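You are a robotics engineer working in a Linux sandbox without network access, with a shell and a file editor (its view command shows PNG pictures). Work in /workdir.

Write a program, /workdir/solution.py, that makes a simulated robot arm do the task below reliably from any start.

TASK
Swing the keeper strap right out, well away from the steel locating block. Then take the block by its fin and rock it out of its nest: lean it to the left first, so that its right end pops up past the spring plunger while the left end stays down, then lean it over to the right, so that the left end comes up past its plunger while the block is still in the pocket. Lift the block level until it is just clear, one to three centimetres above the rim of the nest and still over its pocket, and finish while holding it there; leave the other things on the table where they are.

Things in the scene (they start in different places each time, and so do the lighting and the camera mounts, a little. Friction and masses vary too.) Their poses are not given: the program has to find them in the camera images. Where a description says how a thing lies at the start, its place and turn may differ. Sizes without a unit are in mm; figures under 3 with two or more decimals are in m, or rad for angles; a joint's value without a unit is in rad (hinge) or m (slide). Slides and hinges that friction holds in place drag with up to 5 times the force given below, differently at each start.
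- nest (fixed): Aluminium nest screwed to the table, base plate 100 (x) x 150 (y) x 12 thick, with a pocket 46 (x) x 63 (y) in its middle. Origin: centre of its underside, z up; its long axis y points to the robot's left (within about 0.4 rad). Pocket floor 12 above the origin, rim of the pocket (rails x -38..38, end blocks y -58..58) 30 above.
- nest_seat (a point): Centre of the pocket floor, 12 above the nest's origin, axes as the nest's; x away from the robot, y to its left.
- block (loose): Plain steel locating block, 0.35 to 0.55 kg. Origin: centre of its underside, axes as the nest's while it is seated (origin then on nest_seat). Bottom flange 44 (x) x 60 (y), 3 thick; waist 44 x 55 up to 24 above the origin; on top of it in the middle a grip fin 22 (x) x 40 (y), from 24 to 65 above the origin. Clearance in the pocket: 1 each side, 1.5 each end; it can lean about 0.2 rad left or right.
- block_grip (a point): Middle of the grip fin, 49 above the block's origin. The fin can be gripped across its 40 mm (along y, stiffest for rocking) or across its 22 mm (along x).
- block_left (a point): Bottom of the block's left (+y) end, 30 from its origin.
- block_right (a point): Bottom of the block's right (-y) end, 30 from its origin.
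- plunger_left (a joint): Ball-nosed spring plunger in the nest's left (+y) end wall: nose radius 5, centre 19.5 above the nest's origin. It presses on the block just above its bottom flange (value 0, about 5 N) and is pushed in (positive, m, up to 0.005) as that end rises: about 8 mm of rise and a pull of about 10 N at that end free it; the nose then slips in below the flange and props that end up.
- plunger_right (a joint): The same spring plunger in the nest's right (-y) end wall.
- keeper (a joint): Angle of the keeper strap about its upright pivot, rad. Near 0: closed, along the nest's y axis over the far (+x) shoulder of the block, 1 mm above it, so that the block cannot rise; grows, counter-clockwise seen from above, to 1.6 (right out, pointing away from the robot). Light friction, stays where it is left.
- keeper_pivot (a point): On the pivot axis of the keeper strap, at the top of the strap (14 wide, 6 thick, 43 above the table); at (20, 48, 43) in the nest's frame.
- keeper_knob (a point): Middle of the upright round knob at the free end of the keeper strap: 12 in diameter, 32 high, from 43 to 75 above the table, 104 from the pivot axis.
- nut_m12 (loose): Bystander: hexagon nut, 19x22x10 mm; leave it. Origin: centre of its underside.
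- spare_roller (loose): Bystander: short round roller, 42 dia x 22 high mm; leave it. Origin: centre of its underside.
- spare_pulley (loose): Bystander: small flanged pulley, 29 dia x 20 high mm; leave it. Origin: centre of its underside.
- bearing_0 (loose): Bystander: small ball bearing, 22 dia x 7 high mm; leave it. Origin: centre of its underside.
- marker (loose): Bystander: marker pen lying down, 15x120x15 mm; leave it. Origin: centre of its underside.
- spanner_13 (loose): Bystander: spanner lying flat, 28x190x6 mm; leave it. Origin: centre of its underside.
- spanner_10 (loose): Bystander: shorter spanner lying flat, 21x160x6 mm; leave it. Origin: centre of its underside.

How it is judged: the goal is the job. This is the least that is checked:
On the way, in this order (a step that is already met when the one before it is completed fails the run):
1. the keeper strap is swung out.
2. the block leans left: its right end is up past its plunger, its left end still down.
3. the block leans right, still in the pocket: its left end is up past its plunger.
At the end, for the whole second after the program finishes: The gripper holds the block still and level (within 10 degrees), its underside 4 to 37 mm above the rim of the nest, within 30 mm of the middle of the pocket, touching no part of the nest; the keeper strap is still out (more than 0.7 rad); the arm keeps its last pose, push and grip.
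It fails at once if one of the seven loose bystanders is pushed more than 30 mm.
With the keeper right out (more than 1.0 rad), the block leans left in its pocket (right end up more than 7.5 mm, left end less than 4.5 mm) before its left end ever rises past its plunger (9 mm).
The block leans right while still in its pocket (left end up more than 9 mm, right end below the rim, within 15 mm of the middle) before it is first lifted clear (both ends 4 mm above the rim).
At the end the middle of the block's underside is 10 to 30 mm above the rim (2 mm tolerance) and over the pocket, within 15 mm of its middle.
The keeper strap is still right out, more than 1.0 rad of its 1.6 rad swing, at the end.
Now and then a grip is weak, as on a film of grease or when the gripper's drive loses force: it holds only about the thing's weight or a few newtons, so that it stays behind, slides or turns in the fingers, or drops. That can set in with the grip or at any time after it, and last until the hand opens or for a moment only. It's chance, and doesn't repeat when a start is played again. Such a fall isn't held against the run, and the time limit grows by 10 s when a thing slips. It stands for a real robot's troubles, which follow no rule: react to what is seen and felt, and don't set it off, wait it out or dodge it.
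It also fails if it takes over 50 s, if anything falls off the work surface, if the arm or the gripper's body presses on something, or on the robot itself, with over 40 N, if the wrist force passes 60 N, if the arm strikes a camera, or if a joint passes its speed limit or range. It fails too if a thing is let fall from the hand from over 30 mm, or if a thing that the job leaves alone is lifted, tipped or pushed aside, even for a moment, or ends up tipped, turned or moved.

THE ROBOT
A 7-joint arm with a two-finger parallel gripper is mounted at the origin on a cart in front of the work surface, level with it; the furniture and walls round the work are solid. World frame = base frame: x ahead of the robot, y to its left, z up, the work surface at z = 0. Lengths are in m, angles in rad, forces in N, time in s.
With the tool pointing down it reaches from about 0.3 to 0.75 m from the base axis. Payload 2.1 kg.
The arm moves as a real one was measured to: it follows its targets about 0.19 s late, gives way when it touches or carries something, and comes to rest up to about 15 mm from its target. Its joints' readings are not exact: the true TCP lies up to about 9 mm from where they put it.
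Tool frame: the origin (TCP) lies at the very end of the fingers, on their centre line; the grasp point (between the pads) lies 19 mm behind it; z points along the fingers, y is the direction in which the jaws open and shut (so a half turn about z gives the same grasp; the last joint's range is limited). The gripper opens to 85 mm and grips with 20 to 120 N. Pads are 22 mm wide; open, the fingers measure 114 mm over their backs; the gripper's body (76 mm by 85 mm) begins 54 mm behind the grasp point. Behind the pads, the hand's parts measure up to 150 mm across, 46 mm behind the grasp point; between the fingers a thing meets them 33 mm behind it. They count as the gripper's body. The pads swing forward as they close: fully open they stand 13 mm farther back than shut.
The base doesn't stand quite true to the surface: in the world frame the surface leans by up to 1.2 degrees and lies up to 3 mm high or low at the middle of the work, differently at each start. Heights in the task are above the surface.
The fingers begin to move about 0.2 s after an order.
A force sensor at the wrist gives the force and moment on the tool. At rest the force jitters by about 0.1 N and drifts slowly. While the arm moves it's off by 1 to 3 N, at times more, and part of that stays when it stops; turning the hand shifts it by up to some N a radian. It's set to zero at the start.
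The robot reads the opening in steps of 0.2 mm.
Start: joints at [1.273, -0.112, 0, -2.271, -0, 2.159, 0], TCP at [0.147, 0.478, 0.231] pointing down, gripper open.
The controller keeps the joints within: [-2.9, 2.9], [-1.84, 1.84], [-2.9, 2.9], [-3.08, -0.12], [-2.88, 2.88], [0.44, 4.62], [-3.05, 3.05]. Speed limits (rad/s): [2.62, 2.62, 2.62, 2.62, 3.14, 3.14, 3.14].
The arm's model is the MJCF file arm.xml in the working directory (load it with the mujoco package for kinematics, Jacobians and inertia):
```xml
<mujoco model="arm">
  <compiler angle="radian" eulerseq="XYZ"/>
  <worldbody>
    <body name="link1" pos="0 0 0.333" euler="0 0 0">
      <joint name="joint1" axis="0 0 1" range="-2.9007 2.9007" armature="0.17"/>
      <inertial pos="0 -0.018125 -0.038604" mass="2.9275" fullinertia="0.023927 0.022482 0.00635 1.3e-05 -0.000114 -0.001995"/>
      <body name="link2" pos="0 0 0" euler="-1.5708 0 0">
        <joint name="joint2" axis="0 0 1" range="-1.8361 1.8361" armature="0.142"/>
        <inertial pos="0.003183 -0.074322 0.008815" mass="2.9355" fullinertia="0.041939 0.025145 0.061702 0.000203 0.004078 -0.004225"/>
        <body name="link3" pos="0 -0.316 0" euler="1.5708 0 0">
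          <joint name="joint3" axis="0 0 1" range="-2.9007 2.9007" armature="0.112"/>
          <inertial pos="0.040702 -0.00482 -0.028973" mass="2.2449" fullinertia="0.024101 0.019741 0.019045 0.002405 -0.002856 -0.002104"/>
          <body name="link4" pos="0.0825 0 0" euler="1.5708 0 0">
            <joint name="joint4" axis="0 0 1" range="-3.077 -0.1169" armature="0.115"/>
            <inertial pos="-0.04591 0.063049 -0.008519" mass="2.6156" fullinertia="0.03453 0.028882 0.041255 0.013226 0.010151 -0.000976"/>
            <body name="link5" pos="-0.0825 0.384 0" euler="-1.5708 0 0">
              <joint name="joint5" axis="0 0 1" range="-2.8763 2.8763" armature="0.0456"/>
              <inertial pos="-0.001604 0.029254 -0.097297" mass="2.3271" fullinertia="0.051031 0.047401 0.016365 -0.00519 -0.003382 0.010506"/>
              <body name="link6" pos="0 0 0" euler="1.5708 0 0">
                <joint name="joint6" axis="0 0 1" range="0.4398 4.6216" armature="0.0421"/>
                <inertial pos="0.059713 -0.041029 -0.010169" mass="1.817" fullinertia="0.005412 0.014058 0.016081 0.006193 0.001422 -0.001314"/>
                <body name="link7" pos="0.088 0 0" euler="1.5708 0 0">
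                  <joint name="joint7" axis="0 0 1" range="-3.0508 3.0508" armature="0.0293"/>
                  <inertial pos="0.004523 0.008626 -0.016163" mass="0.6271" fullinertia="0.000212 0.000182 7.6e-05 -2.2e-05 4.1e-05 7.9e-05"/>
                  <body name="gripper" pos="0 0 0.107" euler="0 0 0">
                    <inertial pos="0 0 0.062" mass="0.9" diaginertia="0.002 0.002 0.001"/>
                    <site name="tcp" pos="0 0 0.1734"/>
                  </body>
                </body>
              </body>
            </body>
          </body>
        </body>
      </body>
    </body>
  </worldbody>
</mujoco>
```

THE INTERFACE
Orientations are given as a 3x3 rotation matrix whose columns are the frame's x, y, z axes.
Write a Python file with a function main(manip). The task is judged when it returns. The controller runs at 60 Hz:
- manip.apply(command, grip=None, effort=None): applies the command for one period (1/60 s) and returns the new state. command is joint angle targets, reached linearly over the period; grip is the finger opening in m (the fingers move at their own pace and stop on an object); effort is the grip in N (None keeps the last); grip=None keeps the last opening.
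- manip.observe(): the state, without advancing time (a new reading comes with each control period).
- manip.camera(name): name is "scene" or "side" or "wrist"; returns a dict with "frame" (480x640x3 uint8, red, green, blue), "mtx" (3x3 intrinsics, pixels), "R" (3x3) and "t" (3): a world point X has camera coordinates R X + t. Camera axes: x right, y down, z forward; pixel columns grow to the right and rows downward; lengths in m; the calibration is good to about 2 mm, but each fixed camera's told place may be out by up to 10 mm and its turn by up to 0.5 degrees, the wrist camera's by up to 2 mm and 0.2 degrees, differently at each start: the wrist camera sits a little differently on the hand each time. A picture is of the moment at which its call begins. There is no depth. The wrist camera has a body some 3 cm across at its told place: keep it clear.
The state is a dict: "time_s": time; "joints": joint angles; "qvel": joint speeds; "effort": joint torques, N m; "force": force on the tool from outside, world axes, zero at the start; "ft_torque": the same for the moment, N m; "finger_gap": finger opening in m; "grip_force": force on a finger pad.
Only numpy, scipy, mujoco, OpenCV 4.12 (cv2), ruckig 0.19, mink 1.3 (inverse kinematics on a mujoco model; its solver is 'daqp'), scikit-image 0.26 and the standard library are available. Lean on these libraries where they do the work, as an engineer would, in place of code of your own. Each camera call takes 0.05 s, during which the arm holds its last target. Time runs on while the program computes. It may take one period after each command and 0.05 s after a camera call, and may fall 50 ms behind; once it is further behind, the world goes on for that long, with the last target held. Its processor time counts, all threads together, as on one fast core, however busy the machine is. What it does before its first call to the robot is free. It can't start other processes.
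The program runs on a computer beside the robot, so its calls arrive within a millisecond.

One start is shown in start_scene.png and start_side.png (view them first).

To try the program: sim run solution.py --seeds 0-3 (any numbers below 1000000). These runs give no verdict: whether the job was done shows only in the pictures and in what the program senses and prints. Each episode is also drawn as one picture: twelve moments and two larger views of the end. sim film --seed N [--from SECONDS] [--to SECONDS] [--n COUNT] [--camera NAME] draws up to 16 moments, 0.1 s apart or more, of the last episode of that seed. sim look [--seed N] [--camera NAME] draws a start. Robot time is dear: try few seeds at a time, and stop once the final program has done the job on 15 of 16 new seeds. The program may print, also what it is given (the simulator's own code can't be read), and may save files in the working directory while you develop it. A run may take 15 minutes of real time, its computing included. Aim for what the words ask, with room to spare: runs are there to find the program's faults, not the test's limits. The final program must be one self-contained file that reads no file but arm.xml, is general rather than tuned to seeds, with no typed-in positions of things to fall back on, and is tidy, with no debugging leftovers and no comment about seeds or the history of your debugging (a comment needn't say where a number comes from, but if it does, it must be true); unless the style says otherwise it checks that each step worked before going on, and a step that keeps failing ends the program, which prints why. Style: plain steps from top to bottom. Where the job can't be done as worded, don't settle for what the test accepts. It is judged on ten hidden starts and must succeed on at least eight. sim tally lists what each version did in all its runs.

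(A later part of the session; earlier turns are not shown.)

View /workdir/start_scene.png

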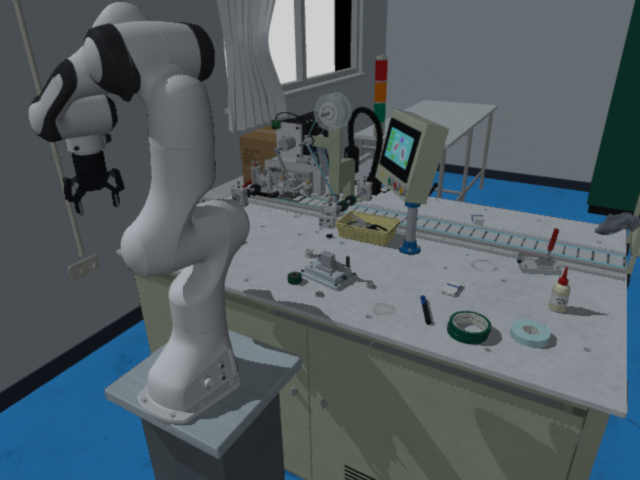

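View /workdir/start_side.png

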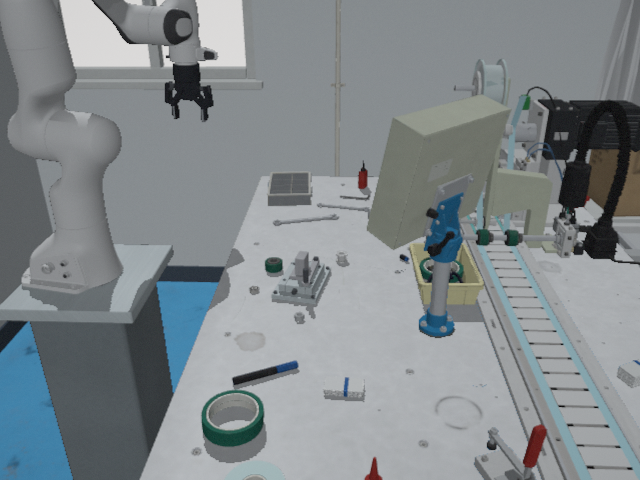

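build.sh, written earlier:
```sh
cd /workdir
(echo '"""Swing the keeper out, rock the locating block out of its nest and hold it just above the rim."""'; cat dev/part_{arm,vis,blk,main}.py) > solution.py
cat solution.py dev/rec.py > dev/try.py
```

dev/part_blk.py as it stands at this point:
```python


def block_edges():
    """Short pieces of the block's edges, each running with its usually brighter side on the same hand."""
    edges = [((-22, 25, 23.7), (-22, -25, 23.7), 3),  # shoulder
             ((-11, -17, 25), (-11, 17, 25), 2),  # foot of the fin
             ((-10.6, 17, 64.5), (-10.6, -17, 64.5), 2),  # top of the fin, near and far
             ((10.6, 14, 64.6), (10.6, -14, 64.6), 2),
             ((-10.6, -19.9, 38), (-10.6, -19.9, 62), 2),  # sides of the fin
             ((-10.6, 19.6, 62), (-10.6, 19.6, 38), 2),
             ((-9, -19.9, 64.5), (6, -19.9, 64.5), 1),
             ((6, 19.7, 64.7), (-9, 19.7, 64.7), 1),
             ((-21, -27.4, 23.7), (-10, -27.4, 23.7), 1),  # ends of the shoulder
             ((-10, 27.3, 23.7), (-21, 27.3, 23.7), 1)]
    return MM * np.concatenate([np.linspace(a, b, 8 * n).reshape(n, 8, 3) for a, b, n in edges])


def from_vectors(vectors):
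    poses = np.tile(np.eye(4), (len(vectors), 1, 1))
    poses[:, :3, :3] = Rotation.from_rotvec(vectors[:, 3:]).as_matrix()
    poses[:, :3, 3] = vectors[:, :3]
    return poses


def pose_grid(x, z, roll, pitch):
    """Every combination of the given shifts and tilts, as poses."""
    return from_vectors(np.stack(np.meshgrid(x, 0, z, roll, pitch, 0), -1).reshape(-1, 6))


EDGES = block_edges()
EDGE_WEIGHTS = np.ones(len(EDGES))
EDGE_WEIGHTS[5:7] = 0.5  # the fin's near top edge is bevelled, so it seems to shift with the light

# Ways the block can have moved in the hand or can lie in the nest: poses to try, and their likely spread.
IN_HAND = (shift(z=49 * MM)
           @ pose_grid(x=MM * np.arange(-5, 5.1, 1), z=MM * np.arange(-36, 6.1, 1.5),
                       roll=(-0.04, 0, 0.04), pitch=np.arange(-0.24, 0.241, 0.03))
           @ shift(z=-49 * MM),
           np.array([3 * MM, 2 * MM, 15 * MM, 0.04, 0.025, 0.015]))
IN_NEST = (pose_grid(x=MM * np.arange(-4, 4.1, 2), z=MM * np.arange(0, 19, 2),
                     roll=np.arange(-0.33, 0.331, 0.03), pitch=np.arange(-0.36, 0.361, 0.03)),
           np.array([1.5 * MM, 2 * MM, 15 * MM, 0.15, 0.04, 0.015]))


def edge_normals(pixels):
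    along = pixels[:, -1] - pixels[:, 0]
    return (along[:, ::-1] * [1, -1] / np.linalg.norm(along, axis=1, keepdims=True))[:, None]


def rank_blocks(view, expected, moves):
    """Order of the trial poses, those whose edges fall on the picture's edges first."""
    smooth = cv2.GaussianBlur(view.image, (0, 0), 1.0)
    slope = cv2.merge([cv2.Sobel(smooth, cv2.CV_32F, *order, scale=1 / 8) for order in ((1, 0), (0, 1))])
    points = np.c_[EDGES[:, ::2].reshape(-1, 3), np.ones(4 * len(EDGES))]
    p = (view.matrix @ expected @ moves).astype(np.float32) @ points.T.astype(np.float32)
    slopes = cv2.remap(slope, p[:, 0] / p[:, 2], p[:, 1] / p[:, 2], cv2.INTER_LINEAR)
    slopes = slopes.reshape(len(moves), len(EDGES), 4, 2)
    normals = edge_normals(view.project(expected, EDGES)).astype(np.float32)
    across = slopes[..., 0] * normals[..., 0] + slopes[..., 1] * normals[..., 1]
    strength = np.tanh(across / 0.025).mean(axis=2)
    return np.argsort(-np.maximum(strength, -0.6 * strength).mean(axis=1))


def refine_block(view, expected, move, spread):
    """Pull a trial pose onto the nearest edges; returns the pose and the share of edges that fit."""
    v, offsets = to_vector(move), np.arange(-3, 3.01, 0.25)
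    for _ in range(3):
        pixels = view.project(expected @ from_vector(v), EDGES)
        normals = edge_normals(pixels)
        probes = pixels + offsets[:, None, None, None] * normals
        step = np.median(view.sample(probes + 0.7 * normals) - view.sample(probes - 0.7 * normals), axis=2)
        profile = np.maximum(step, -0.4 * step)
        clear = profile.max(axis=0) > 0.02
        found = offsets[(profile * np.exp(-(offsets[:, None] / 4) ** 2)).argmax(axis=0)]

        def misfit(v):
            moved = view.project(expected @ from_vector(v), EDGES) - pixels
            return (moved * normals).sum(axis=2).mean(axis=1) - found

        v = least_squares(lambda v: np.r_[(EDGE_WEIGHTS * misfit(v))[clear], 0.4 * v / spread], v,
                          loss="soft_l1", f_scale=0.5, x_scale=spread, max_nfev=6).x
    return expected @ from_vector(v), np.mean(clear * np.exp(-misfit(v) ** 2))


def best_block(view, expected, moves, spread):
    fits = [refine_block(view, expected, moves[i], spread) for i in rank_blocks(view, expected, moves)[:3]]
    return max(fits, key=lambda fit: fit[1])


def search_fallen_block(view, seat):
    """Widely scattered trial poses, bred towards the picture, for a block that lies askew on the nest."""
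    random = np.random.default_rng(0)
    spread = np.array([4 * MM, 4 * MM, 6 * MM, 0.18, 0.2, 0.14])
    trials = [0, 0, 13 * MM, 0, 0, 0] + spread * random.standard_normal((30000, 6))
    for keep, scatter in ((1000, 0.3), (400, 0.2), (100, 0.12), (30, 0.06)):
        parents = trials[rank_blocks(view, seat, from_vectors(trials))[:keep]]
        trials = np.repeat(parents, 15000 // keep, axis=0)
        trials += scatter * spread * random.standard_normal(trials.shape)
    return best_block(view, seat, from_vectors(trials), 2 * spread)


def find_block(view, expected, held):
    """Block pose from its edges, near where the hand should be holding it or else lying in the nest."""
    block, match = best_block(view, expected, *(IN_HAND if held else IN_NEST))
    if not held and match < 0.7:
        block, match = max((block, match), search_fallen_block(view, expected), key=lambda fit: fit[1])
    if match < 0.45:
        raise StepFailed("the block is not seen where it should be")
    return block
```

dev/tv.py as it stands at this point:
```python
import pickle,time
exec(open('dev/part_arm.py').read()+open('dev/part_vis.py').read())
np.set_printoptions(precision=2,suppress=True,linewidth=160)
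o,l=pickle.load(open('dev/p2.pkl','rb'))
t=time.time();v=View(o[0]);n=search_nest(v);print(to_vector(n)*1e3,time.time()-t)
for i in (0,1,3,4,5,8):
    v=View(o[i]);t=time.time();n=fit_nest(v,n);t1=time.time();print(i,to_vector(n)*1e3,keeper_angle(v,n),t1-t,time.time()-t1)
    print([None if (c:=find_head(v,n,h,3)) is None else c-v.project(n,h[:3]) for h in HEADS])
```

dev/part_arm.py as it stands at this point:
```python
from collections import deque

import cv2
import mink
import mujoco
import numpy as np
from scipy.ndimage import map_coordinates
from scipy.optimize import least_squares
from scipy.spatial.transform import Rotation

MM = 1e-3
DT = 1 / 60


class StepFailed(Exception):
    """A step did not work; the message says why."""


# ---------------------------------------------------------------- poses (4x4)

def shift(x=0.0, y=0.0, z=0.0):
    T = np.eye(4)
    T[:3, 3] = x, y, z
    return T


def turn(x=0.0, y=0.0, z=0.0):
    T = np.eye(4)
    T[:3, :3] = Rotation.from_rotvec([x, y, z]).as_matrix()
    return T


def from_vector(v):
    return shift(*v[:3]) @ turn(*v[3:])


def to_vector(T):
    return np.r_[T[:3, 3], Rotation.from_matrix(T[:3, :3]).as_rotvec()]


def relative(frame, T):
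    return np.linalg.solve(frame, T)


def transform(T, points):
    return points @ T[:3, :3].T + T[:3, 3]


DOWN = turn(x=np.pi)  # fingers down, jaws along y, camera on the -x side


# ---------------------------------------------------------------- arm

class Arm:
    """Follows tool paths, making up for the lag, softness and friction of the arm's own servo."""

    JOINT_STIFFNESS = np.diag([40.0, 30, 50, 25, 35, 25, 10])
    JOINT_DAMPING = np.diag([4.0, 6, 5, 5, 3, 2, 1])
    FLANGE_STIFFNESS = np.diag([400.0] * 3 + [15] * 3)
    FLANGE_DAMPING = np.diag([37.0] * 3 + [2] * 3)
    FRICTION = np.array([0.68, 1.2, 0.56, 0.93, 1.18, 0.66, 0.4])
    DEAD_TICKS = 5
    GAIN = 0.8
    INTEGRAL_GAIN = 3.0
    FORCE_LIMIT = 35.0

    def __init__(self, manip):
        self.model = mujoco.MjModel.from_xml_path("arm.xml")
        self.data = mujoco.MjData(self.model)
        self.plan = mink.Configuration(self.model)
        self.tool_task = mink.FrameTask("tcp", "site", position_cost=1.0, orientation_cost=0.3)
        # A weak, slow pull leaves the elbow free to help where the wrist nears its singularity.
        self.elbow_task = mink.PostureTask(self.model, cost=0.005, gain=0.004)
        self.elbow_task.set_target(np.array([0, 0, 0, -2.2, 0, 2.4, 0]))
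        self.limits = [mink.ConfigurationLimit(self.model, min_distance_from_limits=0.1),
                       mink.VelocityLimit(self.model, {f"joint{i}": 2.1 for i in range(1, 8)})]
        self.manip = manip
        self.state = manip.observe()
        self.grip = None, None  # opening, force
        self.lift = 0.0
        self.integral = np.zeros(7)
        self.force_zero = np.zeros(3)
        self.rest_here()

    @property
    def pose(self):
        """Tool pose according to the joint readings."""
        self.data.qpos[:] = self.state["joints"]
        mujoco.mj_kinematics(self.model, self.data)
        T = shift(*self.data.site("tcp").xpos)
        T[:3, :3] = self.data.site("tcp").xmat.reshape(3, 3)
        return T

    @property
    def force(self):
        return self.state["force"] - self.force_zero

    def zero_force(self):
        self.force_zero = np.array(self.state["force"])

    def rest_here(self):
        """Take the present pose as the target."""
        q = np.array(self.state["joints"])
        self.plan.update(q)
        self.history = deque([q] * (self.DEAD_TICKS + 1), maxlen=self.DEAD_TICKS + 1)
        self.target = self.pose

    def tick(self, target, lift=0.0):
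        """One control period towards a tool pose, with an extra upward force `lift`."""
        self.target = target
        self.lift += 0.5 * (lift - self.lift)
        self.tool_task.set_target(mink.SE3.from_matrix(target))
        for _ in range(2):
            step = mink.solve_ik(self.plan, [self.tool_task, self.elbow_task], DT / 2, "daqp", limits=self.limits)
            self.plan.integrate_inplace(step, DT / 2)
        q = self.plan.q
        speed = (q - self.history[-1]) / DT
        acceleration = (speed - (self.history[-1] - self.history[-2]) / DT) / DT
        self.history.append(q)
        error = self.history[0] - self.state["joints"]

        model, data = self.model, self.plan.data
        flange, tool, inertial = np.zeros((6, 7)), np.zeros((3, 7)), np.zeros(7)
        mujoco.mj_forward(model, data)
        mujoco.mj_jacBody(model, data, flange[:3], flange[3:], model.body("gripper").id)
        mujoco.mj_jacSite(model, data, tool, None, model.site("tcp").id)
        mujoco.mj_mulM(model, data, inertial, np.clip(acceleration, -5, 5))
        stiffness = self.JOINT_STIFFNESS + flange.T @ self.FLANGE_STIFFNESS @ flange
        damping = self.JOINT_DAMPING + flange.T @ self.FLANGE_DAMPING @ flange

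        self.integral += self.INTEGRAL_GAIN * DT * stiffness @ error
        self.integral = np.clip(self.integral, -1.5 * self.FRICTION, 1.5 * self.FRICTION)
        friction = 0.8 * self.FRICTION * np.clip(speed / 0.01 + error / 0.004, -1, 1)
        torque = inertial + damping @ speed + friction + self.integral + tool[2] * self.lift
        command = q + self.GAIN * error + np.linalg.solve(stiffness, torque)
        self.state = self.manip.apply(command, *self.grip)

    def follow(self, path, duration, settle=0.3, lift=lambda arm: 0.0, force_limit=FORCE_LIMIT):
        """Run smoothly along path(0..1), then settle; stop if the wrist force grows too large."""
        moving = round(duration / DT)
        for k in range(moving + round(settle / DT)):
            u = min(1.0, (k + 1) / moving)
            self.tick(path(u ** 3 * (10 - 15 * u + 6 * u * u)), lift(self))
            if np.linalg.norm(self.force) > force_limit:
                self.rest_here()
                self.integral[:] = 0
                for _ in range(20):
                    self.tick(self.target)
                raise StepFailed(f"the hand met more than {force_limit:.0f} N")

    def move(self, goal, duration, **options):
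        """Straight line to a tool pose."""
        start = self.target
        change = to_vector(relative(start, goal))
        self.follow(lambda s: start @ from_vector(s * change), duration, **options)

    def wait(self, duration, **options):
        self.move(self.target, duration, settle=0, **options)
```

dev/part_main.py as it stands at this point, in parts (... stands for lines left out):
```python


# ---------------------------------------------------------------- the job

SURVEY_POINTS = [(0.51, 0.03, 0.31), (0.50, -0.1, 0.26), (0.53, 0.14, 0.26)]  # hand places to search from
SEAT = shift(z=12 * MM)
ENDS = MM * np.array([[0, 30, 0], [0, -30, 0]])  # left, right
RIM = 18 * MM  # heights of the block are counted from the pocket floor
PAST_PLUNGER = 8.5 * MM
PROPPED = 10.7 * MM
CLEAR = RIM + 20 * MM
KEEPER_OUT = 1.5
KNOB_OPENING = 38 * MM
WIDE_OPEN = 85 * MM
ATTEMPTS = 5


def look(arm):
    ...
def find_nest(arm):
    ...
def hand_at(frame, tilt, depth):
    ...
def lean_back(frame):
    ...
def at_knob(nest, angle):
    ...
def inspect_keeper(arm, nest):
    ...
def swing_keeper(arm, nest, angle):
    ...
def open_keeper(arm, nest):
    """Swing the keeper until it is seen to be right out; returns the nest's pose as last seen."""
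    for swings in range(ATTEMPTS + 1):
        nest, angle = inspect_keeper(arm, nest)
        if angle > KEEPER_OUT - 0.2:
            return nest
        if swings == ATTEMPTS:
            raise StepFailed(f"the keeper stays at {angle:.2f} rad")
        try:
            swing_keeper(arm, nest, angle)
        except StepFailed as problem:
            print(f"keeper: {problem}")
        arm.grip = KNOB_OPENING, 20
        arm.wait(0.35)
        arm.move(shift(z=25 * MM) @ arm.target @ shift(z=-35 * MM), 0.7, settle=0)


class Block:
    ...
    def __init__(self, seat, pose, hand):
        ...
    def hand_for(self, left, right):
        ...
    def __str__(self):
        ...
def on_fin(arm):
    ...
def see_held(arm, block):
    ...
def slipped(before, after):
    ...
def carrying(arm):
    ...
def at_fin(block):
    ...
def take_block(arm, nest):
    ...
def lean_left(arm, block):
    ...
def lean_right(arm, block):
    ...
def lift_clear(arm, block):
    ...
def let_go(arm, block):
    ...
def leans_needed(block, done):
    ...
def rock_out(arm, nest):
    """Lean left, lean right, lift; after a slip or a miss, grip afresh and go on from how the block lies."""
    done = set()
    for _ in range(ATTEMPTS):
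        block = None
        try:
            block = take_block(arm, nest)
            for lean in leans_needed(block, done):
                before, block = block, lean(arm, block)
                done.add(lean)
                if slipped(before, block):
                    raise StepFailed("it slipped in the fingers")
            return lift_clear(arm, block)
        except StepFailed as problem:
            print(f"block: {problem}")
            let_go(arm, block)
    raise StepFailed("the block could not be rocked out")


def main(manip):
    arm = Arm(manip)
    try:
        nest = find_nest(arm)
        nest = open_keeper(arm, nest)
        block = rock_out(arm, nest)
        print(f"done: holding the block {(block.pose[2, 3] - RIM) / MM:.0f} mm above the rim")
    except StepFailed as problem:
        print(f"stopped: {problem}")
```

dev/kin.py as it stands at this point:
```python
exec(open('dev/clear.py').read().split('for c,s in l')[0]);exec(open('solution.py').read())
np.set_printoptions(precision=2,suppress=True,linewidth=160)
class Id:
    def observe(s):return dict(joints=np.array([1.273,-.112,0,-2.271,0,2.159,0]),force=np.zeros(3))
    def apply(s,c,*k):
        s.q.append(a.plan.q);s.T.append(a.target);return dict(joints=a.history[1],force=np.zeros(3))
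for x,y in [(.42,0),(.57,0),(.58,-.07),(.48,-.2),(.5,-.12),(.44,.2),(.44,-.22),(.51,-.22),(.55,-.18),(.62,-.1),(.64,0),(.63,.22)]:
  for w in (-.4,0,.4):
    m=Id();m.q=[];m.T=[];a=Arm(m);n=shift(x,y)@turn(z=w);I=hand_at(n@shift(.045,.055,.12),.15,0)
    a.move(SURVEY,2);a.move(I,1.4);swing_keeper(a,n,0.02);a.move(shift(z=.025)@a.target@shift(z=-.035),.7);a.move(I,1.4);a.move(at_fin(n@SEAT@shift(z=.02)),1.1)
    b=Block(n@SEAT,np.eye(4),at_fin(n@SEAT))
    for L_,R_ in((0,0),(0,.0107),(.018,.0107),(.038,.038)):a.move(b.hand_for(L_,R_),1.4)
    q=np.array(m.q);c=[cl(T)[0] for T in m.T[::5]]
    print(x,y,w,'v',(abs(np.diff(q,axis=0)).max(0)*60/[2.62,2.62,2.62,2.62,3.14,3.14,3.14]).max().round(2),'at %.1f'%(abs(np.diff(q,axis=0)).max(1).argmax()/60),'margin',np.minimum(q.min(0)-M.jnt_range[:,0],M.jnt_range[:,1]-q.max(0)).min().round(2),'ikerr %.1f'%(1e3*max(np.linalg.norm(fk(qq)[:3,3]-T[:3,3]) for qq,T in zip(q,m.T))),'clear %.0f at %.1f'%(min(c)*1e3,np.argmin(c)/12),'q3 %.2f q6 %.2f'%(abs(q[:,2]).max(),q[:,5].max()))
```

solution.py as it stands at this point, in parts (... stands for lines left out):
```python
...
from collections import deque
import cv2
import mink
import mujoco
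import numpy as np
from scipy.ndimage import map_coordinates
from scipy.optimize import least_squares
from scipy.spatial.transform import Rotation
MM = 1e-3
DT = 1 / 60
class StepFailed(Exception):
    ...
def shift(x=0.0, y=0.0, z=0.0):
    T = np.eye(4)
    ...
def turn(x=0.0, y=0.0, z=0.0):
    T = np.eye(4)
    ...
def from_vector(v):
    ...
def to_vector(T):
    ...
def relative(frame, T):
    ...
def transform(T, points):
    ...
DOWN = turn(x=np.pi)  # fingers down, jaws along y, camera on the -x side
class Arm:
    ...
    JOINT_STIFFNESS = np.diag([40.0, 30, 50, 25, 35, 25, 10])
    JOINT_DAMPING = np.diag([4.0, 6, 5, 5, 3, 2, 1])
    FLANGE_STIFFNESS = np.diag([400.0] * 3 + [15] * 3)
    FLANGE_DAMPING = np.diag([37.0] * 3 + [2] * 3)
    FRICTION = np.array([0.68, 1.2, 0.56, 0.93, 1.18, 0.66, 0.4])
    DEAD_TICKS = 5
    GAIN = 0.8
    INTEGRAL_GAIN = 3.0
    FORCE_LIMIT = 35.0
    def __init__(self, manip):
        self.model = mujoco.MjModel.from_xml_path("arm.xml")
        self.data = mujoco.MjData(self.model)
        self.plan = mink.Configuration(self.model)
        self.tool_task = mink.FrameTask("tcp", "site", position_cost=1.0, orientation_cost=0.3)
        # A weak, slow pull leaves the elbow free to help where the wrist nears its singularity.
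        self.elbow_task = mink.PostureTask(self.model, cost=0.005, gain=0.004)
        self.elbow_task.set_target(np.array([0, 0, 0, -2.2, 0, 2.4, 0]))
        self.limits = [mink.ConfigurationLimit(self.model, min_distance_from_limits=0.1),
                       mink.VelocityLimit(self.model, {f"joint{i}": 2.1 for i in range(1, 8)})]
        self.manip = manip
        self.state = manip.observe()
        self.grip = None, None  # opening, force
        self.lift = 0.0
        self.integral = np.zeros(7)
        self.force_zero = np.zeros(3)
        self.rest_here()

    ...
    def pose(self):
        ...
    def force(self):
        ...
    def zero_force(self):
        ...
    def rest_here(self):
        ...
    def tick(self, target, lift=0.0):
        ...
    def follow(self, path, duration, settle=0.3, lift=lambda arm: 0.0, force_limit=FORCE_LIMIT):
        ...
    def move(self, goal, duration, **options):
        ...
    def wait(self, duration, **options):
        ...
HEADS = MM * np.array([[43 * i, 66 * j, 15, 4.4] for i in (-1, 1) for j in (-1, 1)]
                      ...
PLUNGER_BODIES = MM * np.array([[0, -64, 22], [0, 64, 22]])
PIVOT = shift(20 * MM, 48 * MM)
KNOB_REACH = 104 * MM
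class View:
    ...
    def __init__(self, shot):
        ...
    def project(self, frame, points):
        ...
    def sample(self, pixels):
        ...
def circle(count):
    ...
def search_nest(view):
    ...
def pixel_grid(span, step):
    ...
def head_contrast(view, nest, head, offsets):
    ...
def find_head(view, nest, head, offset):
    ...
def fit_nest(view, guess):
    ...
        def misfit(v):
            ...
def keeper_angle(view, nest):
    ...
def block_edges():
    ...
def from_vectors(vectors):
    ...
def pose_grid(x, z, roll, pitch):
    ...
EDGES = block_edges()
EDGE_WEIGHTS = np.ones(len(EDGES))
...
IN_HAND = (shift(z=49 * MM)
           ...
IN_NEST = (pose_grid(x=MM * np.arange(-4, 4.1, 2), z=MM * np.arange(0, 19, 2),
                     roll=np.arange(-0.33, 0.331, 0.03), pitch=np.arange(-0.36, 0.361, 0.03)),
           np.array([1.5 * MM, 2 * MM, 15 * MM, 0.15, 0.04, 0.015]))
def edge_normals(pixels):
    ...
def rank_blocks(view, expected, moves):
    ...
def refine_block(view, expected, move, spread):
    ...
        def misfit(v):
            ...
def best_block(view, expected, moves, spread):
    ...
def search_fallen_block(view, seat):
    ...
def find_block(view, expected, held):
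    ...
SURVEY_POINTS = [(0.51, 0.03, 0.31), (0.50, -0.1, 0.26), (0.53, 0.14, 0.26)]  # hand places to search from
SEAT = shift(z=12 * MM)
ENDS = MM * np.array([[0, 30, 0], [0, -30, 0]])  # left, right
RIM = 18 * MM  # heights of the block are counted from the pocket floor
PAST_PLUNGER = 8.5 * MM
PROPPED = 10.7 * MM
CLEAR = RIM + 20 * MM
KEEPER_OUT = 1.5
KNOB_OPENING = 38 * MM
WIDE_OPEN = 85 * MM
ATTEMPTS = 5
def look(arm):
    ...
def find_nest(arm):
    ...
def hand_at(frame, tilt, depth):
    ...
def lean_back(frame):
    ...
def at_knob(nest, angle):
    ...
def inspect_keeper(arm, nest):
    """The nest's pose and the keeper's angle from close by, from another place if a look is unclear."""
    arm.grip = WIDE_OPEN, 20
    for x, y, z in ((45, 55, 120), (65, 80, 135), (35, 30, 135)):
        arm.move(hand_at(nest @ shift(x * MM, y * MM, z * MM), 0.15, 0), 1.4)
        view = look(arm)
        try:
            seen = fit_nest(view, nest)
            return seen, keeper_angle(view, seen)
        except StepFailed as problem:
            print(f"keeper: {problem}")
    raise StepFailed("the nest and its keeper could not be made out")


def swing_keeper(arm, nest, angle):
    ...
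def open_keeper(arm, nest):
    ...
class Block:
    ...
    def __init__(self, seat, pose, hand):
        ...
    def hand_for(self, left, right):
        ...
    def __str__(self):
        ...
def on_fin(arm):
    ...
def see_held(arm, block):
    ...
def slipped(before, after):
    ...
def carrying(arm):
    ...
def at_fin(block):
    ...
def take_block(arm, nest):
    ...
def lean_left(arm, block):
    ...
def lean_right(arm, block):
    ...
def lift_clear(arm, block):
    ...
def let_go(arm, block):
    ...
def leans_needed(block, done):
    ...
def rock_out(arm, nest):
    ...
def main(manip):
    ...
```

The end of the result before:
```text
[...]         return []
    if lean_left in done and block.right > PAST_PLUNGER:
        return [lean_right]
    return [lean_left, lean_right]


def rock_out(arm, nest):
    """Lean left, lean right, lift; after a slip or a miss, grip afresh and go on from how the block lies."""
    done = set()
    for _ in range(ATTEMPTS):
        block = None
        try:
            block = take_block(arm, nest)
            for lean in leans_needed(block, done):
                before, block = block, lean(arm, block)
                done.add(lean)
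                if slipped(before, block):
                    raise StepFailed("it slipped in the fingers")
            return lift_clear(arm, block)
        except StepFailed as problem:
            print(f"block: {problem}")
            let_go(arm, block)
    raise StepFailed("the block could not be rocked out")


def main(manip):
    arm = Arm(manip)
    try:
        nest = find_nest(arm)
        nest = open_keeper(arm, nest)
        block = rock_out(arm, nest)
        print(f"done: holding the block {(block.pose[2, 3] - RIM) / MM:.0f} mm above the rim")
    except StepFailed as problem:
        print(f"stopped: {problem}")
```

```bash
cd /workdir && python - <<'E'
def sub(f,*ps):
    s=open(f).read()
    for a,b in ps:assert a in s,a;s=s.replace(a,b)
    open(f,'w').write(s)
s=open('dev/part_blk.py').read();fv=s[s.index('def from_vectors'):s.index('def pose_grid')]
sub('dev/part_blk.py',(fv,''),('bred towards the picture','narrowed down round the best ones'))
sub('dev/part_arm.py',('def to_vector',fv+'def to_vector'))
sub('dev/part_main.py',('''KEEPER_OUT - 0.2:
''','''KEEPER_OUT - 0.2:
            print(f"keeper: out at {angle:.2f} rad")
'''),('''                done.add(lean)
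''','''                done.add(lean)
                print(f"block: leaning with its {block}")
'''),('''        print(f"done: holding the block {(block.pose[2, 3] - RIM) / MM:.0f} mm above the rim")
''','''        x, y, z = block.pose[:3, 3] / MM
        print(f"done: holding the block {z - RIM / MM:.0f} mm above the rim, {np.hypot(x, y):.0f} mm off centre")
'''),('ENDS = MM * np.array([[0, 30, 0], [0, -30, 0]])  # left, right\n','ENDS = MM * np.array([[0, 30, 0], [0, -30, 0]])  # left, right\n'),
('PROPPED = 10.7 * MM\n','PROPPED = 10.7 * MM  # an end resting on its plunger\n'))
E
bash dev/build.sh; sed -i 's/a.move(SURVEY,2)/a.move(shift(*SURVEY_POINTS[0])@DOWN,2)/' dev/kin.py; python dev/kin.py | cut -c1-75
```

```text
0.42 0 -0.4 v 0.48 at 4.8 margin 0.34 ikerr 0.0 clear 172 at 10.0 q3 0.68 q
0.42 0 0 v 0.52 at 4.8 margin 0.37 ikerr 0.0 clear 191 at 9.2 q3 0.76 q6 2.
0.42 0 0.4 v 0.58 at 4.9 margin 0.34 ikerr 0.0 clear 197 at 19.0 q3 0.81 q6
0.57 0 -0.4 v 0.4 at 4.8 margin 0.6 ikerr 0.0 clear 76 at 10.0 q3 0.77 q6 2
0.57 0 0 v 0.42 at 4.8 margin 0.6 ikerr 0.0 clear 94 at 9.2 q3 0.76 q6 2.79
0.57 0 0.4 v 0.45 at 4.8 margin 0.6 ikerr 0.0 clear 93 at 19.0 q3 0.74 q6 2
0.58 -0.07 -0.4 v 0.4 at 4.8 margin 0.6 ikerr 0.0 clear 64 at 5.9 q3 0.82 q
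0.58 -0.07 0 v 0.42 at 4.8 margin 0.6 ikerr 0.0 clear 52 at 19.0 q3 0.80 q6
0.58 -0.07 0.4 v 0.46 at 4.8 margin 0.6 ikerr 0.0 clear 44 at 19.0 q3 0.77 
0.48 -0.2 -0.4 v 0.46 at 4.8 margin 0.6 ikerr 0.0 clear 49 at 10.8 q3 0.96 
0.48 -0.2 0 v 0.5 at 4.8 margin 0.6 ikerr 0.0 clear 71 at 10.0 q3 0.94 q6 3
0.48 -0.2 0.4 v 0.59 at 8.9 margin 0.55 ikerr 0.0 clear 71 at 5.9 q3 1.30 q
0.5 -0.12 -0.4 v 0.46 at 4.8 margin 0.6 ikerr 0.0 clear 57 at 10.0 q3 0.89 
0.5 -0.12 0 v 0.5 at 4.8 margin 0.6 ikerr 0.0 clear 74 at 9.3 q3 0.88 q6 3.
0.5 -0.12 0.4 v 0.52 at 4.8 margin 0.59 ikerr 0.0 clear 61 at 19.0 q3 0.88 
0.44 0.2 -0.4 v 0.45 at 3.1 margin 0.5 ikerr 0.0 clear 238 at 2.0 q3 0.52 q
0.44 0.2 0 v 0.47 at 4.8 margin 0.53 ikerr 0.0 clear 238 at 2.0 q3 0.56 q6 
0.44 0.2 0.4 v 0.52 at 4.8 margin 0.57 ikerr 0.0 clear 238 at 2.0 q3 0.57 q
0.44 -0.22 -0.4 v 0.51 at 4.8 margin 0.59 ikerr 0.0 clear 69 at 10.8 q3 0.9
0.44 -0.22 0 v 0.55 at 4.8 margin 0.53 ikerr 0.0 clear 87 at 10.8 q3 0.98 q
0.44 -0.22 0.4 v 0.64 at 4.9 margin 0.49 ikerr 0.0 clear 97 at 10.0 q3 1.67
0.51 -0.22 -0.4 v 0.42 at 4.8 margin 0.6 ikerr 0.0 clear 37 at 11.5 q3 0.93
0.51 -0.22 0 v 0.8 at 11.5 margin 0.58 ikerr 0.1 clear 55 at 5.2 q3 0.91 q6
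0.51 -0.22 0.4 v 0.49 at 3.1 margin 0.58 ikerr 0.0 clear 49 at 5.9 q3 1.21 
0.55 -0.18 -0.4 v 0.41 at 4.8 margin 0.6 ikerr 0.0 clear 27 at 7.9 q3 0.89 
0.55 -0.18 0 v 0.49 at 4.8 margin 0.6 ikerr 0.0 clear 22 at 6.2 q3 0.86 q6 
0.55 -0.18 0.4 v 0.49 at 4.8 margin 0.6 ikerr 0.0 clear 16 at 5.9 q3 1.06 q
0.62 -0.1 -0.4 v 0.4 at 4.8 margin 0.6 ikerr 0.0 clear 24 at 5.9 q3 0.80 q6
0.62 -0.1 0 v 0.41 at 4.8 margin 0.6 ikerr 0.0 clear 19 at 5.9 q3 0.78 q6 3
0.62 -0.1 0.4 v 0.46 at 4.9 margin 0.6 ikerr 0.0 clear 9 at 19.0 q3 0.75 q6
0.64 0 -0.4 v 0.39 at 4.8 margin 0.6 ikerr 0.0 clear 71 at 5.9 q3 0.75 q6 2
0.64 0 0 v 0.4 at 4.8 margin 0.6 ikerr 0.0 clear 62 at 19.0 q3 0.73 q6 3.13
0.64 0 0.4 v 0.41 at 4.9 margin 0.6 ikerr 0.0 clear 52 at 19.0 q3 0.70 q6 3
0.63 0.22 -0.4 v 0.41 at 5.2 margin 0.6 ikerr 0.0 clear 199 at 9.2 q3 0.63 
0.63 0.22 0 v 0.39 at 4.8 margin 0.6 ikerr 0.0 clear 211 at 19.0 q3 0.61 q6
0.63 0.22 0.4 v 0.4 at 4.9 margin 0.6 ikerr 0.0 clear 216 at 19.0 q3 0.59 q
```

```bash
cd /workdir && sed -i 's/{f"joint{i}": 2.1 for/{f"joint{i}": 1.8 if i < 5 else 2.2 for/' dev/part_arm.py && sed -i 's/0.15, 0), 1.4)/0.15, 0), 1.8)/' dev/part_main.py && bash dev/build.sh && sim run solution.py --seeds 1000-1007
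```

```text
seed 1000: ran (25.06 s, 0.21 s of it while the program computed)
  peaks (forces smoothed over 0.04 s; joint_speed as a share of its limit): {'wrist_N': 4.87, 'joint_speed': 0.46}
  printed:
    keeper: out at 1.45 rad
    block: leaning with its left end -0.8 mm up, right end 11.0 mm up
    block: leaning with its left end 17.7 mm up, right end 9.5 mm up
    done: holding the block 20 mm above the rim, 0 mm off centre
seed 1001: ran (25.01 s, 0.16 s of it while the program computed)
  peaks (forces smoothed over 0.04 s; joint_speed as a share of its limit): {'wrist_N': 7.43, 'joint_speed': 0.58}
  printed:
    keeper: out at 1.50 rad
    block: leaning with its left end -0.6 mm up, right end 11.3 mm up
    block: leaning with its left end 17.8 mm up, right end 9.3 mm up
    done: holding the block 21 mm above the rim, 1 mm off centre
seed 1002: ran (24.96 s, 0.11 s of it while the program computed)
  peaks (forces smoothed over 0.04 s; joint_speed as a share of its limit): {'wrist_N': 11.6, 'joint_speed': 0.46}
  printed:
    keeper: out at 1.46 rad
    block: leaning with its left end 1.3 mm up, right end 12.6 mm up
    block: leaning with its left end 12.3 mm up, right end 4.8 mm up
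    done: holding the block 19 mm above the rim, 0 mm off centre
seed 1003: ran (24.97 s, 0.12 s of it while the program computed)
  peaks (forces smoothed over 0.04 s; joint_speed as a share of its limit): {'wrist_N': 7.37, 'joint_speed': 0.52}
  printed:
    keeper: out at 1.44 rad
    block: leaning with its left end -0.2 mm up, right end 10.6 mm up
    block: leaning with its left end 17.4 mm up, right end 9.5 mm up
    done: holding the block 21 mm above the rim, 2 mm off centre
seed 1004: ran (24.95 s, 0.1 s of it while the program computed)
  peaks (forces smoothed over 0.04 s; joint_speed as a share of its limit): {'wrist_N': 11.32, 'joint_speed': 0.44}
  printed:
    keeper: out at 1.46 rad
    block: leaning with its left end -1.1 mm up, right end 10.8 mm up
    block: leaning with its left end 18.6 mm up, right end 10.6 mm up
    done: holding the block 20 mm above the rim, 0 mm off centre
seed 1005: ran (29.3 s, 0.45 s of it while the program computed)
  peaks (forces smoothed over 0.04 s; joint_speed as a share of its limit): {'wrist_N': 9.07, 'joint_speed': 0.49}
  printed:
    keeper: out at 1.49 rad
    block: leaning with its left end 0.8 mm up, right end 13.0 mm up
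    block: leaning with its left end 14.1 mm up, right end 5.8 mm up
    block: it slipped in the fingers
    done: holding the block 19 mm above the rim, 1 mm off centre
seed 1006: ran (25.06 s, 0.21 s of it while the program computed)
  peaks (forces smoothed over 0.04 s; joint_speed as a share of its limit): {'wrist_N': 7.05, 'joint_speed': 0.54}
  printed:
    keeper: out at 1.47 rad
    block: leaning with its left end 0.3 mm up, right end 11.8 mm up
    block: leaning with its left end 17.5 mm up, right end 9.3 mm up
    done: holding the block 20 mm above the rim, 0 mm off centre
seed 1007: ran (24.92 s, 0.07 s of it while the program computed)
  peaks (forces smoothed over 0.04 s; joint_speed as a share of its limit): {'wrist_N': 6.0, 'joint_speed': 0.38}
  printed:
    keeper: out at 1.48 rad
    block: leaning with its left end -0.7 mm up, right end 10.7 mm up
    block: leaning with its left end 19.4 mm up, right end 11.5 mm up
    done: holding the block 20 mm above the rim, 0 mm off centre
seed 1000 drawn, picture: /workdir/pics/film_26_1000.png
seed 1001 drawn, picture: /workdir/pics/film_26_1001.png
seed 1002 drawn, picture: /workdir/pics/film_26_1002.png
seed 1003 drawn, picture: /workdir/pics/film_26_1003.png
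seed 1004 drawn, picture: /workdir/pics/film_26_1004.png
seed 1005 drawn, picture: /workdir/pics/film_26_1005.png
seed 1006 drawn, picture: /workdir/pics/film_26_1006.png
seed 1007 drawn, picture: /workdir/pics/film_26_1007.png
8 run
```

```bash
cd /workdir && cp pics/film_26_1002.png dev/f1002.png; cp pics/film_26_1005.png dev/f1005.png; sim run dev/try.py --seeds 1002,1005
```

View /workdir/pics/film_26_1005.png

```text
seed 1002: ran (25.07 s, 0.22 s of it while the program computed)
  peaks (forces smoothed over 0.04 s; joint_speed as a share of its limit): {'wrist_N': 6.69, 'joint_speed': 0.46}
  printed:
      keeper 0.03 [572.6 -56.3   6.  -20.2 -10.  -80.6]
      keeper 1.46 [573.  -56.1   6.4 -27.8 -18.4 -82.5]
    keeper: out at 1.46 rad
      lies [ 0.1  0.1  0.2  5.7  5.8 -4.7] m0.86
      17.3 left end -0.9 mm up, right end -0.8 mm up [ 0.2  0.9 29.6 -9.7] slip [ 0.1  0.8 -1.  -6.5 23.8 -5.1] m0.92 F [ 0.6 -0.4  0.5] g104
      19.0 left end -0.7 mm up, right end 10.4 mm up [ 0.6 -0.2 -2.1 -0. ] slip [-0.1 -0.4 -0.  -5.5 -0.1 -0.9] m0.91 F [-0.2  0.9  4.5] g104
    block: leaning with its left end -0.7 mm up, right end 10.4 mm up
      21.2 left end 17.2 mm up, right end 9.5 mm up [-1.2  1.5  0.7  5.4] slip [ 0.1  0.4 -0.2  5.3  0.1  3.6] m0.98 F [ 0.1  0.6 -1.3] g104
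    block: leaning with its left end 17.2 mm up, right end 9.5 mm up
      23.5 left end 37.3 mm up, right end 37.2 mm up [-0.   0.1  4.1 -2. ] slip [ 0.   0.1 -0.3  0.8  3.9  0.5] m0.97 F [ 0.1 -0.2 -4.3] g103
      23.7 left end 37.3 mm up, right end 37.2 mm up [-0.1  0.1  4.3 -1.6] slip [-0.   0.  -0.   1.   0.3  0.3] m0.97 F [ 0.2 -0.  -4.2] g103
    done: holding the block 19 mm above the rim, 0 mm off centre
    dev/logs/1852.pkl
seed 1005: ran (25.27 s, 0.42 s of it while the program computed)
  peaks (forces smoothed over 0.04 s; joint_speed as a share of its limit): {'wrist_N': 8.69, 'joint_speed': 0.49}
  printed:
      keeper 0.07 [478.8 150.9   3.6   6.8  -9.4 117.5]
      keeper 1.49 [479.1 150.8   4.    5.5 -19.3 117.8]
    keeper: out at 1.49 rad
      lies [ 0.4 -0.6  0.5 -3.3 -8.2 -0.7] m0.65
      17.5 left end -1.3 mm up, right end -0.9 mm up [ 0.7  0.8 14.5 -2.8] slip [ 0.3  1.4 -1.6 -3.2 22.7 -2.1] m0.84 F [ 0.2 -0.7  2. ] g103
      19.2 left end -0.2 mm up, right end 12.4 mm up [ -0.3  -2.6  -7.3 -10.1] slip [ -0.1  -1.8   0.6 -29.4  -7.1 -10.5] m0.80 F [-0.9  0.3  4.9] g103
    block: leaning with its left end -0.2 mm up, right end 12.4 mm up
      21.4 left end 18.0 mm up, right end 8.7 mm up [0.1 2.6 2.1 9.4] slip [ 0.3  2.  -0.5 31.3  3.6  7.9] m0.82 F [ 0.1  0.8 -3.7] g102
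    block: leaning with its left end 18.0 mm up, right end 8.7 mm up
      23.7 left end 37.6 mm up, right end 37.9 mm up [-0.7 -0.4  9.2 -0.1] slip [-0.3 -0.3 -0.2 -5.2  9.2 -0.2] m0.85 F [-0.   0.  -4.4] g102
      23.9 left end 37.6 mm up, right end 37.9 mm up [-0.5 -0.4  5.8  1.3] slip [ 0.2  0.   0.   0.6 -3.4  1.6] m0.86 F [-0.1  0.1 -4.4] g102
    done: holding the block 20 mm above the rim, 1 mm off centre
    dev/logs/2208.pkl
seed 1002 drawn, picture: /workdir/pics/film_28_1002.png
seed 1005 drawn, picture: /workdir/pics/film_28_1005.png
2 run
```

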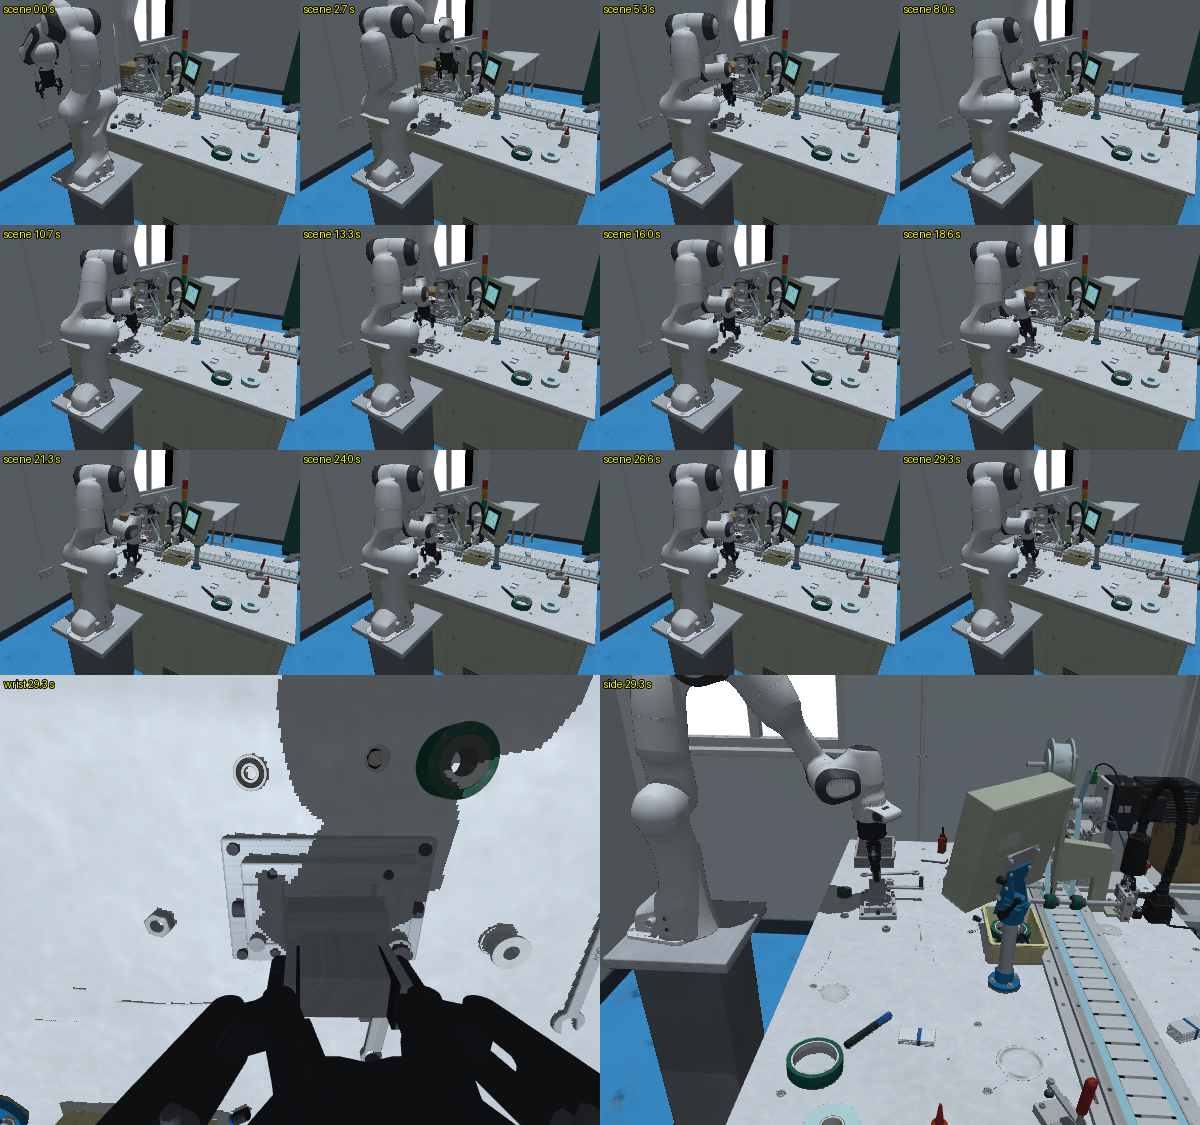

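```bash
cd /workdir && sim run solution.py --seeds 1008-1015 | grep -v drawn; python - <<'E'
import cv2,glob,numpy as np
a=[]
for s in range(1000,1016):
    f=sorted(glob.glob('/workdir/pics/film_*_%d.png'%s),key=lambda x:int(x.split('_')[1]))[0];im=cv2.imread(f)
    t=np.hstack([cv2.resize(im[800:1080,180:460],(240,240)),cv2.resize(im[840:1010,820:990],(240,240),interpolation=cv2.INTER_CUBIC)]);cv2.putText(t,str(s),(3,16),0,.6,(0,0,255),2);a.append(t)
cv2.imwrite('/workdir/dev/c.png',np.vstack([np.hstack(a[i:i+4]) for i in range(0,16,4)]))
E
```

View /workdir/dev/c.png

```text
seed 1008: ran (24.9 s, 0.05 s of it while the program computed)
  peaks (forces smoothed over 0.04 s; joint_speed as a share of its limit): {'wrist_N': 7.27, 'joint_speed': 0.44}
  printed:
    keeper: out at 1.46 rad
    block: leaning with its left end -0.5 mm up, right end 10.2 mm up
    block: leaning with its left end 16.6 mm up, right end 8.9 mm up
    done: holding the block 21 mm above the rim, 3 mm off centre
seed 1009: ran (25.07 s, 0.23 s of it while the program computed)
  peaks (forces smoothed over 0.04 s; joint_speed as a share of its limit): {'wrist_N': 5.95, 'joint_speed': 0.42}
  printed:
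    keeper: out at 1.44 rad
    block: leaning with its left end -0.1 mm up, right end 11.6 mm up
    block: leaning with its left end 17.2 mm up, right end 8.8 mm up
    done: holding the block 20 mm above the rim, 1 mm off centre
seed 1010: ran (24.99 s, 0.14 s of it while the program computed)
  peaks (forces smoothed over 0.04 s; joint_speed as a share of its limit): {'wrist_N': 5.51, 'joint_speed': 0.44}
  printed:
    keeper: out at 1.48 rad
    block: leaning with its left end -0.7 mm up, right end 10.6 mm up
    block: leaning with its left end 17.3 mm up, right end 8.9 mm up
    done: holding the block 19 mm above the rim, 1 mm off centre
seed 1011: ran (25.01 s, 0.16 s of it while the program computed)
  peaks (forces smoothed over 0.04 s; joint_speed as a share of its limit): {'wrist_N': 5.44, 'joint_speed': 0.39}
  printed:
    keeper: out at 1.48 rad
    block: leaning with its left end -0.2 mm up, right end 10.9 mm up
    block: leaning with its left end 17.8 mm up, right end 10.1 mm up
    done: holding the block 19 mm above the rim, 0 mm off centre
seed 1012: ran (25.01 s, 0.16 s of it while the program computed)
  peaks (forces smoothed over 0.04 s; joint_speed as a share of its limit): {'wrist_N': 8.87, 'joint_speed': 0.56}
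  printed:
    keeper: out at 1.46 rad
    block: leaning with its left end -0.1 mm up, right end 10.6 mm up
    block: leaning with its left end 18.3 mm up, right end 11.0 mm up
    done: holding the block 19 mm above the rim, 1 mm off centre
seed 1013: ran (24.99 s, 0.14 s of it while the program computed)
  peaks (forces smoothed over 0.04 s; joint_speed as a share of its limit): {'wrist_N': 12.87, 'joint_speed': 0.49}
  printed:
    keeper: out at 1.47 rad
    block: leaning with its left end -0.4 mm up, right end 10.5 mm up
    block: leaning with its left end 17.8 mm up, right end 9.2 mm up
    done: holding the block 20 mm above the rim, 1 mm off centre
seed 1014: ran (24.98 s, 0.13 s of it while the program computed)
  peaks (forces smoothed over 0.04 s; joint_speed as a share of its limit): {'wrist_N': 6.35, 'joint_speed': 0.45}
  printed:
    keeper: out at 1.46 rad
    block: leaning with its left end -0.5 mm up, right end 11.3 mm up
    block: leaning with its left end 17.4 mm up, right end 9.0 mm up
    done: holding the block 20 mm above the rim, 1 mm off centre
seed 1015: ran (25.18 s, 0.33 s of it while the program computed)
  peaks (forces smoothed over 0.04 s; joint_speed as a share of its limit): {'wrist_N': 11.01, 'joint_speed': 0.38}
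  printed:
    keeper: out at 1.50 rad
    block: leaning with its left end -1.1 mm up, right end 9.0 mm up
    block: leaning with its left end 18.0 mm up, right end 10.7 mm up
    done: holding the block 20 mm above the rim, 2 mm off centre
8 run
```

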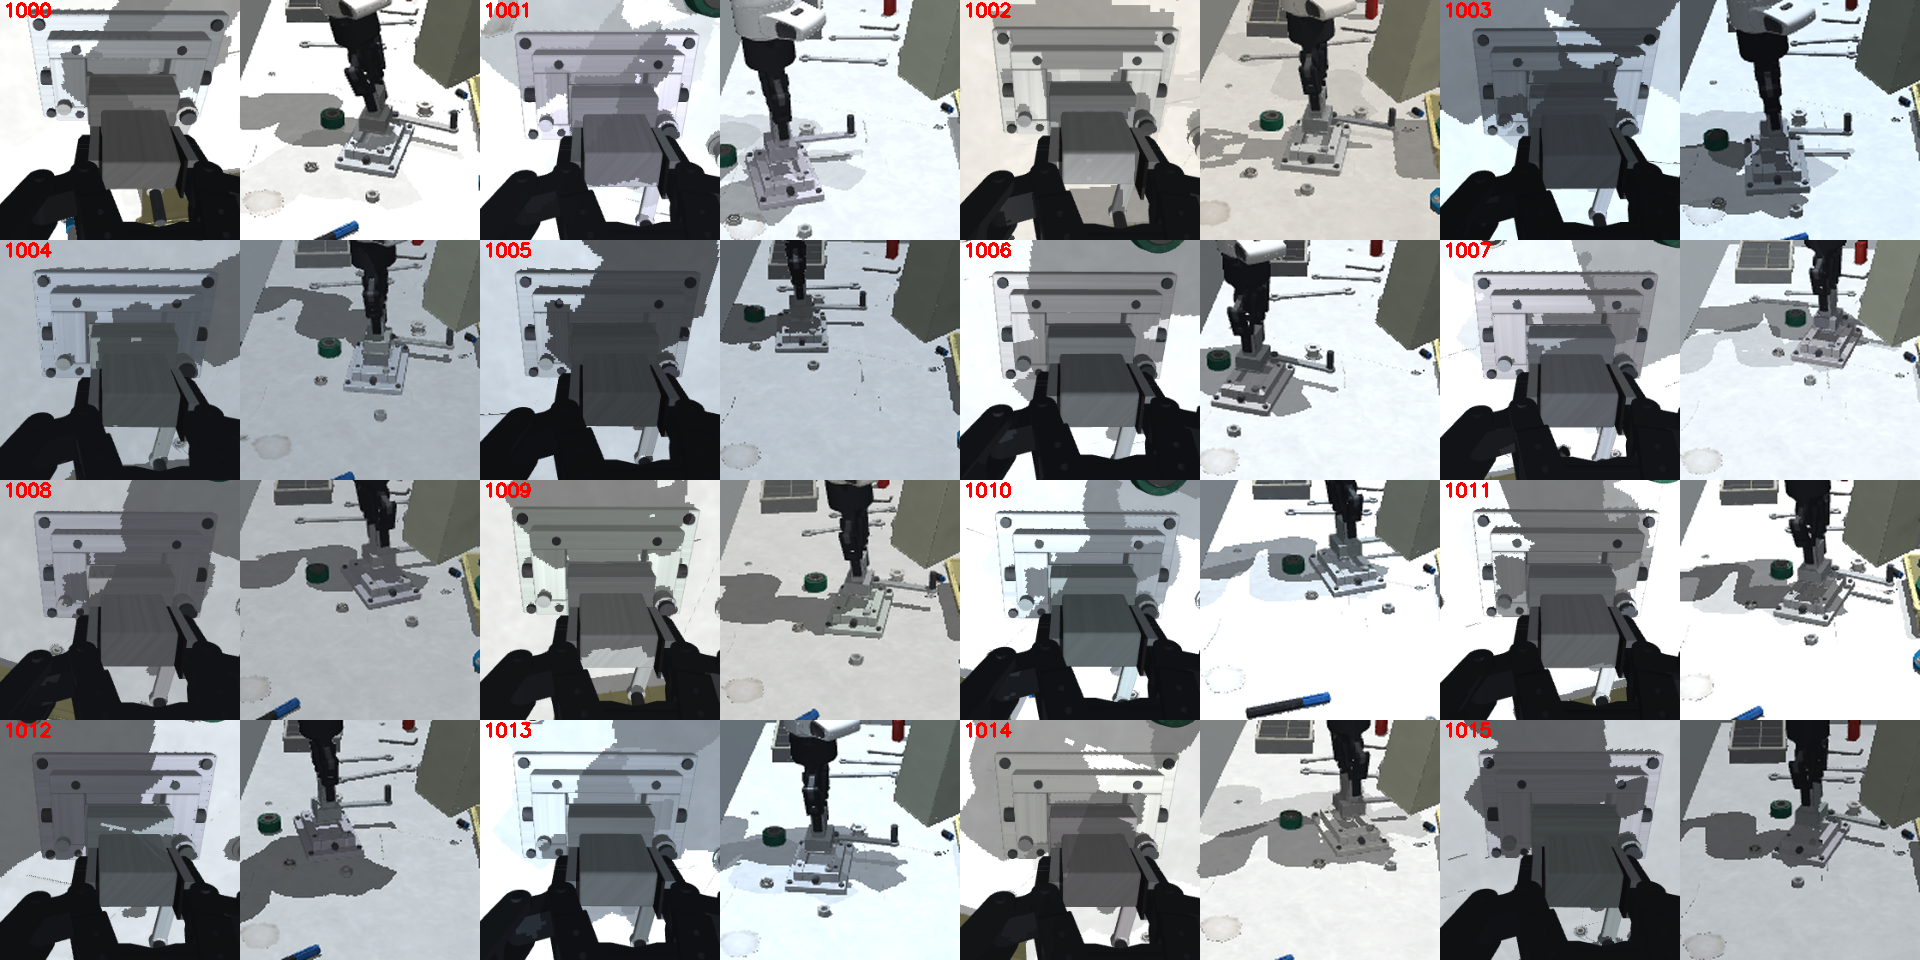

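```bash
cd /workdir && sim tally | tail -30; grep -n -i -E "seed|debug|pickle|open\(" solution.py; wc -l solution.py
```

```text
versions 1-2: 2 runs
version 3, dev/try.py: 1 runs, on seeds 1; peak wrist force 14 N, highest fall 0 mm, largest shift of a thing to be left alone 0 mm
version 4, dev/try.py: 3 runs, on seeds 2-4; peak wrist force 9 N, highest fall 0 mm, largest shift of a thing to be left alone 0 mm
version 5, dev/fa.py: 1 runs, on seeds 0; peak wrist force 8 N, highest fall 1 mm, largest shift of a thing to be left alone 0 mm
version 6, dev/fb.py: 1 runs, on seeds 14; peak wrist force 10 N, highest fall 0 mm, largest shift of a thing to be left alone 0 mm
version 7, dev/fc.py: 1 runs, on seeds 25; peak wrist force 14 N, highest fall 0 mm, largest shift of a thing to be left alone 0 mm
version 8, dev/try.py: 4 runs, on seeds 25,44,79,86; peak wrist force 9 N, highest fall 0 mm, largest shift of a thing to be left alone 0 mm
version 9, dev/fb.py: 2 runs, on seeds 0,16; peak wrist force 23 N, highest fall 14 mm, largest shift of a thing to be left alone 0 mm
version 10, dev/fc.py: 1 runs, on seeds 26; peak wrist force 8 N, highest fall 3 mm, largest shift of a thing to be left alone 0 mm
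version 11, dev/fb.py: 1 runs, on seeds 16; peak wrist force 6 N, highest fall 14 mm, largest shift of a thing to be left alone 0 mm
version 12, dev/fc.py: 1 runs, on seeds 7; peak wrist force 8 N, highest fall 0 mm, largest shift of a thing to be left alone 0 mm
version 13, solution.py as it stands: 16 runs, on seeds 1000-1015; peak wrist force 13 N, highest fall 0 mm, largest shift of a thing to be left alone 0 mm
version 14, dev/try.py: 2 runs, on seeds 1002,1005; peak wrist force 9 N, highest fall 0 mm, largest shift of a thing to be left alone 0 mm
651 solution.py
```

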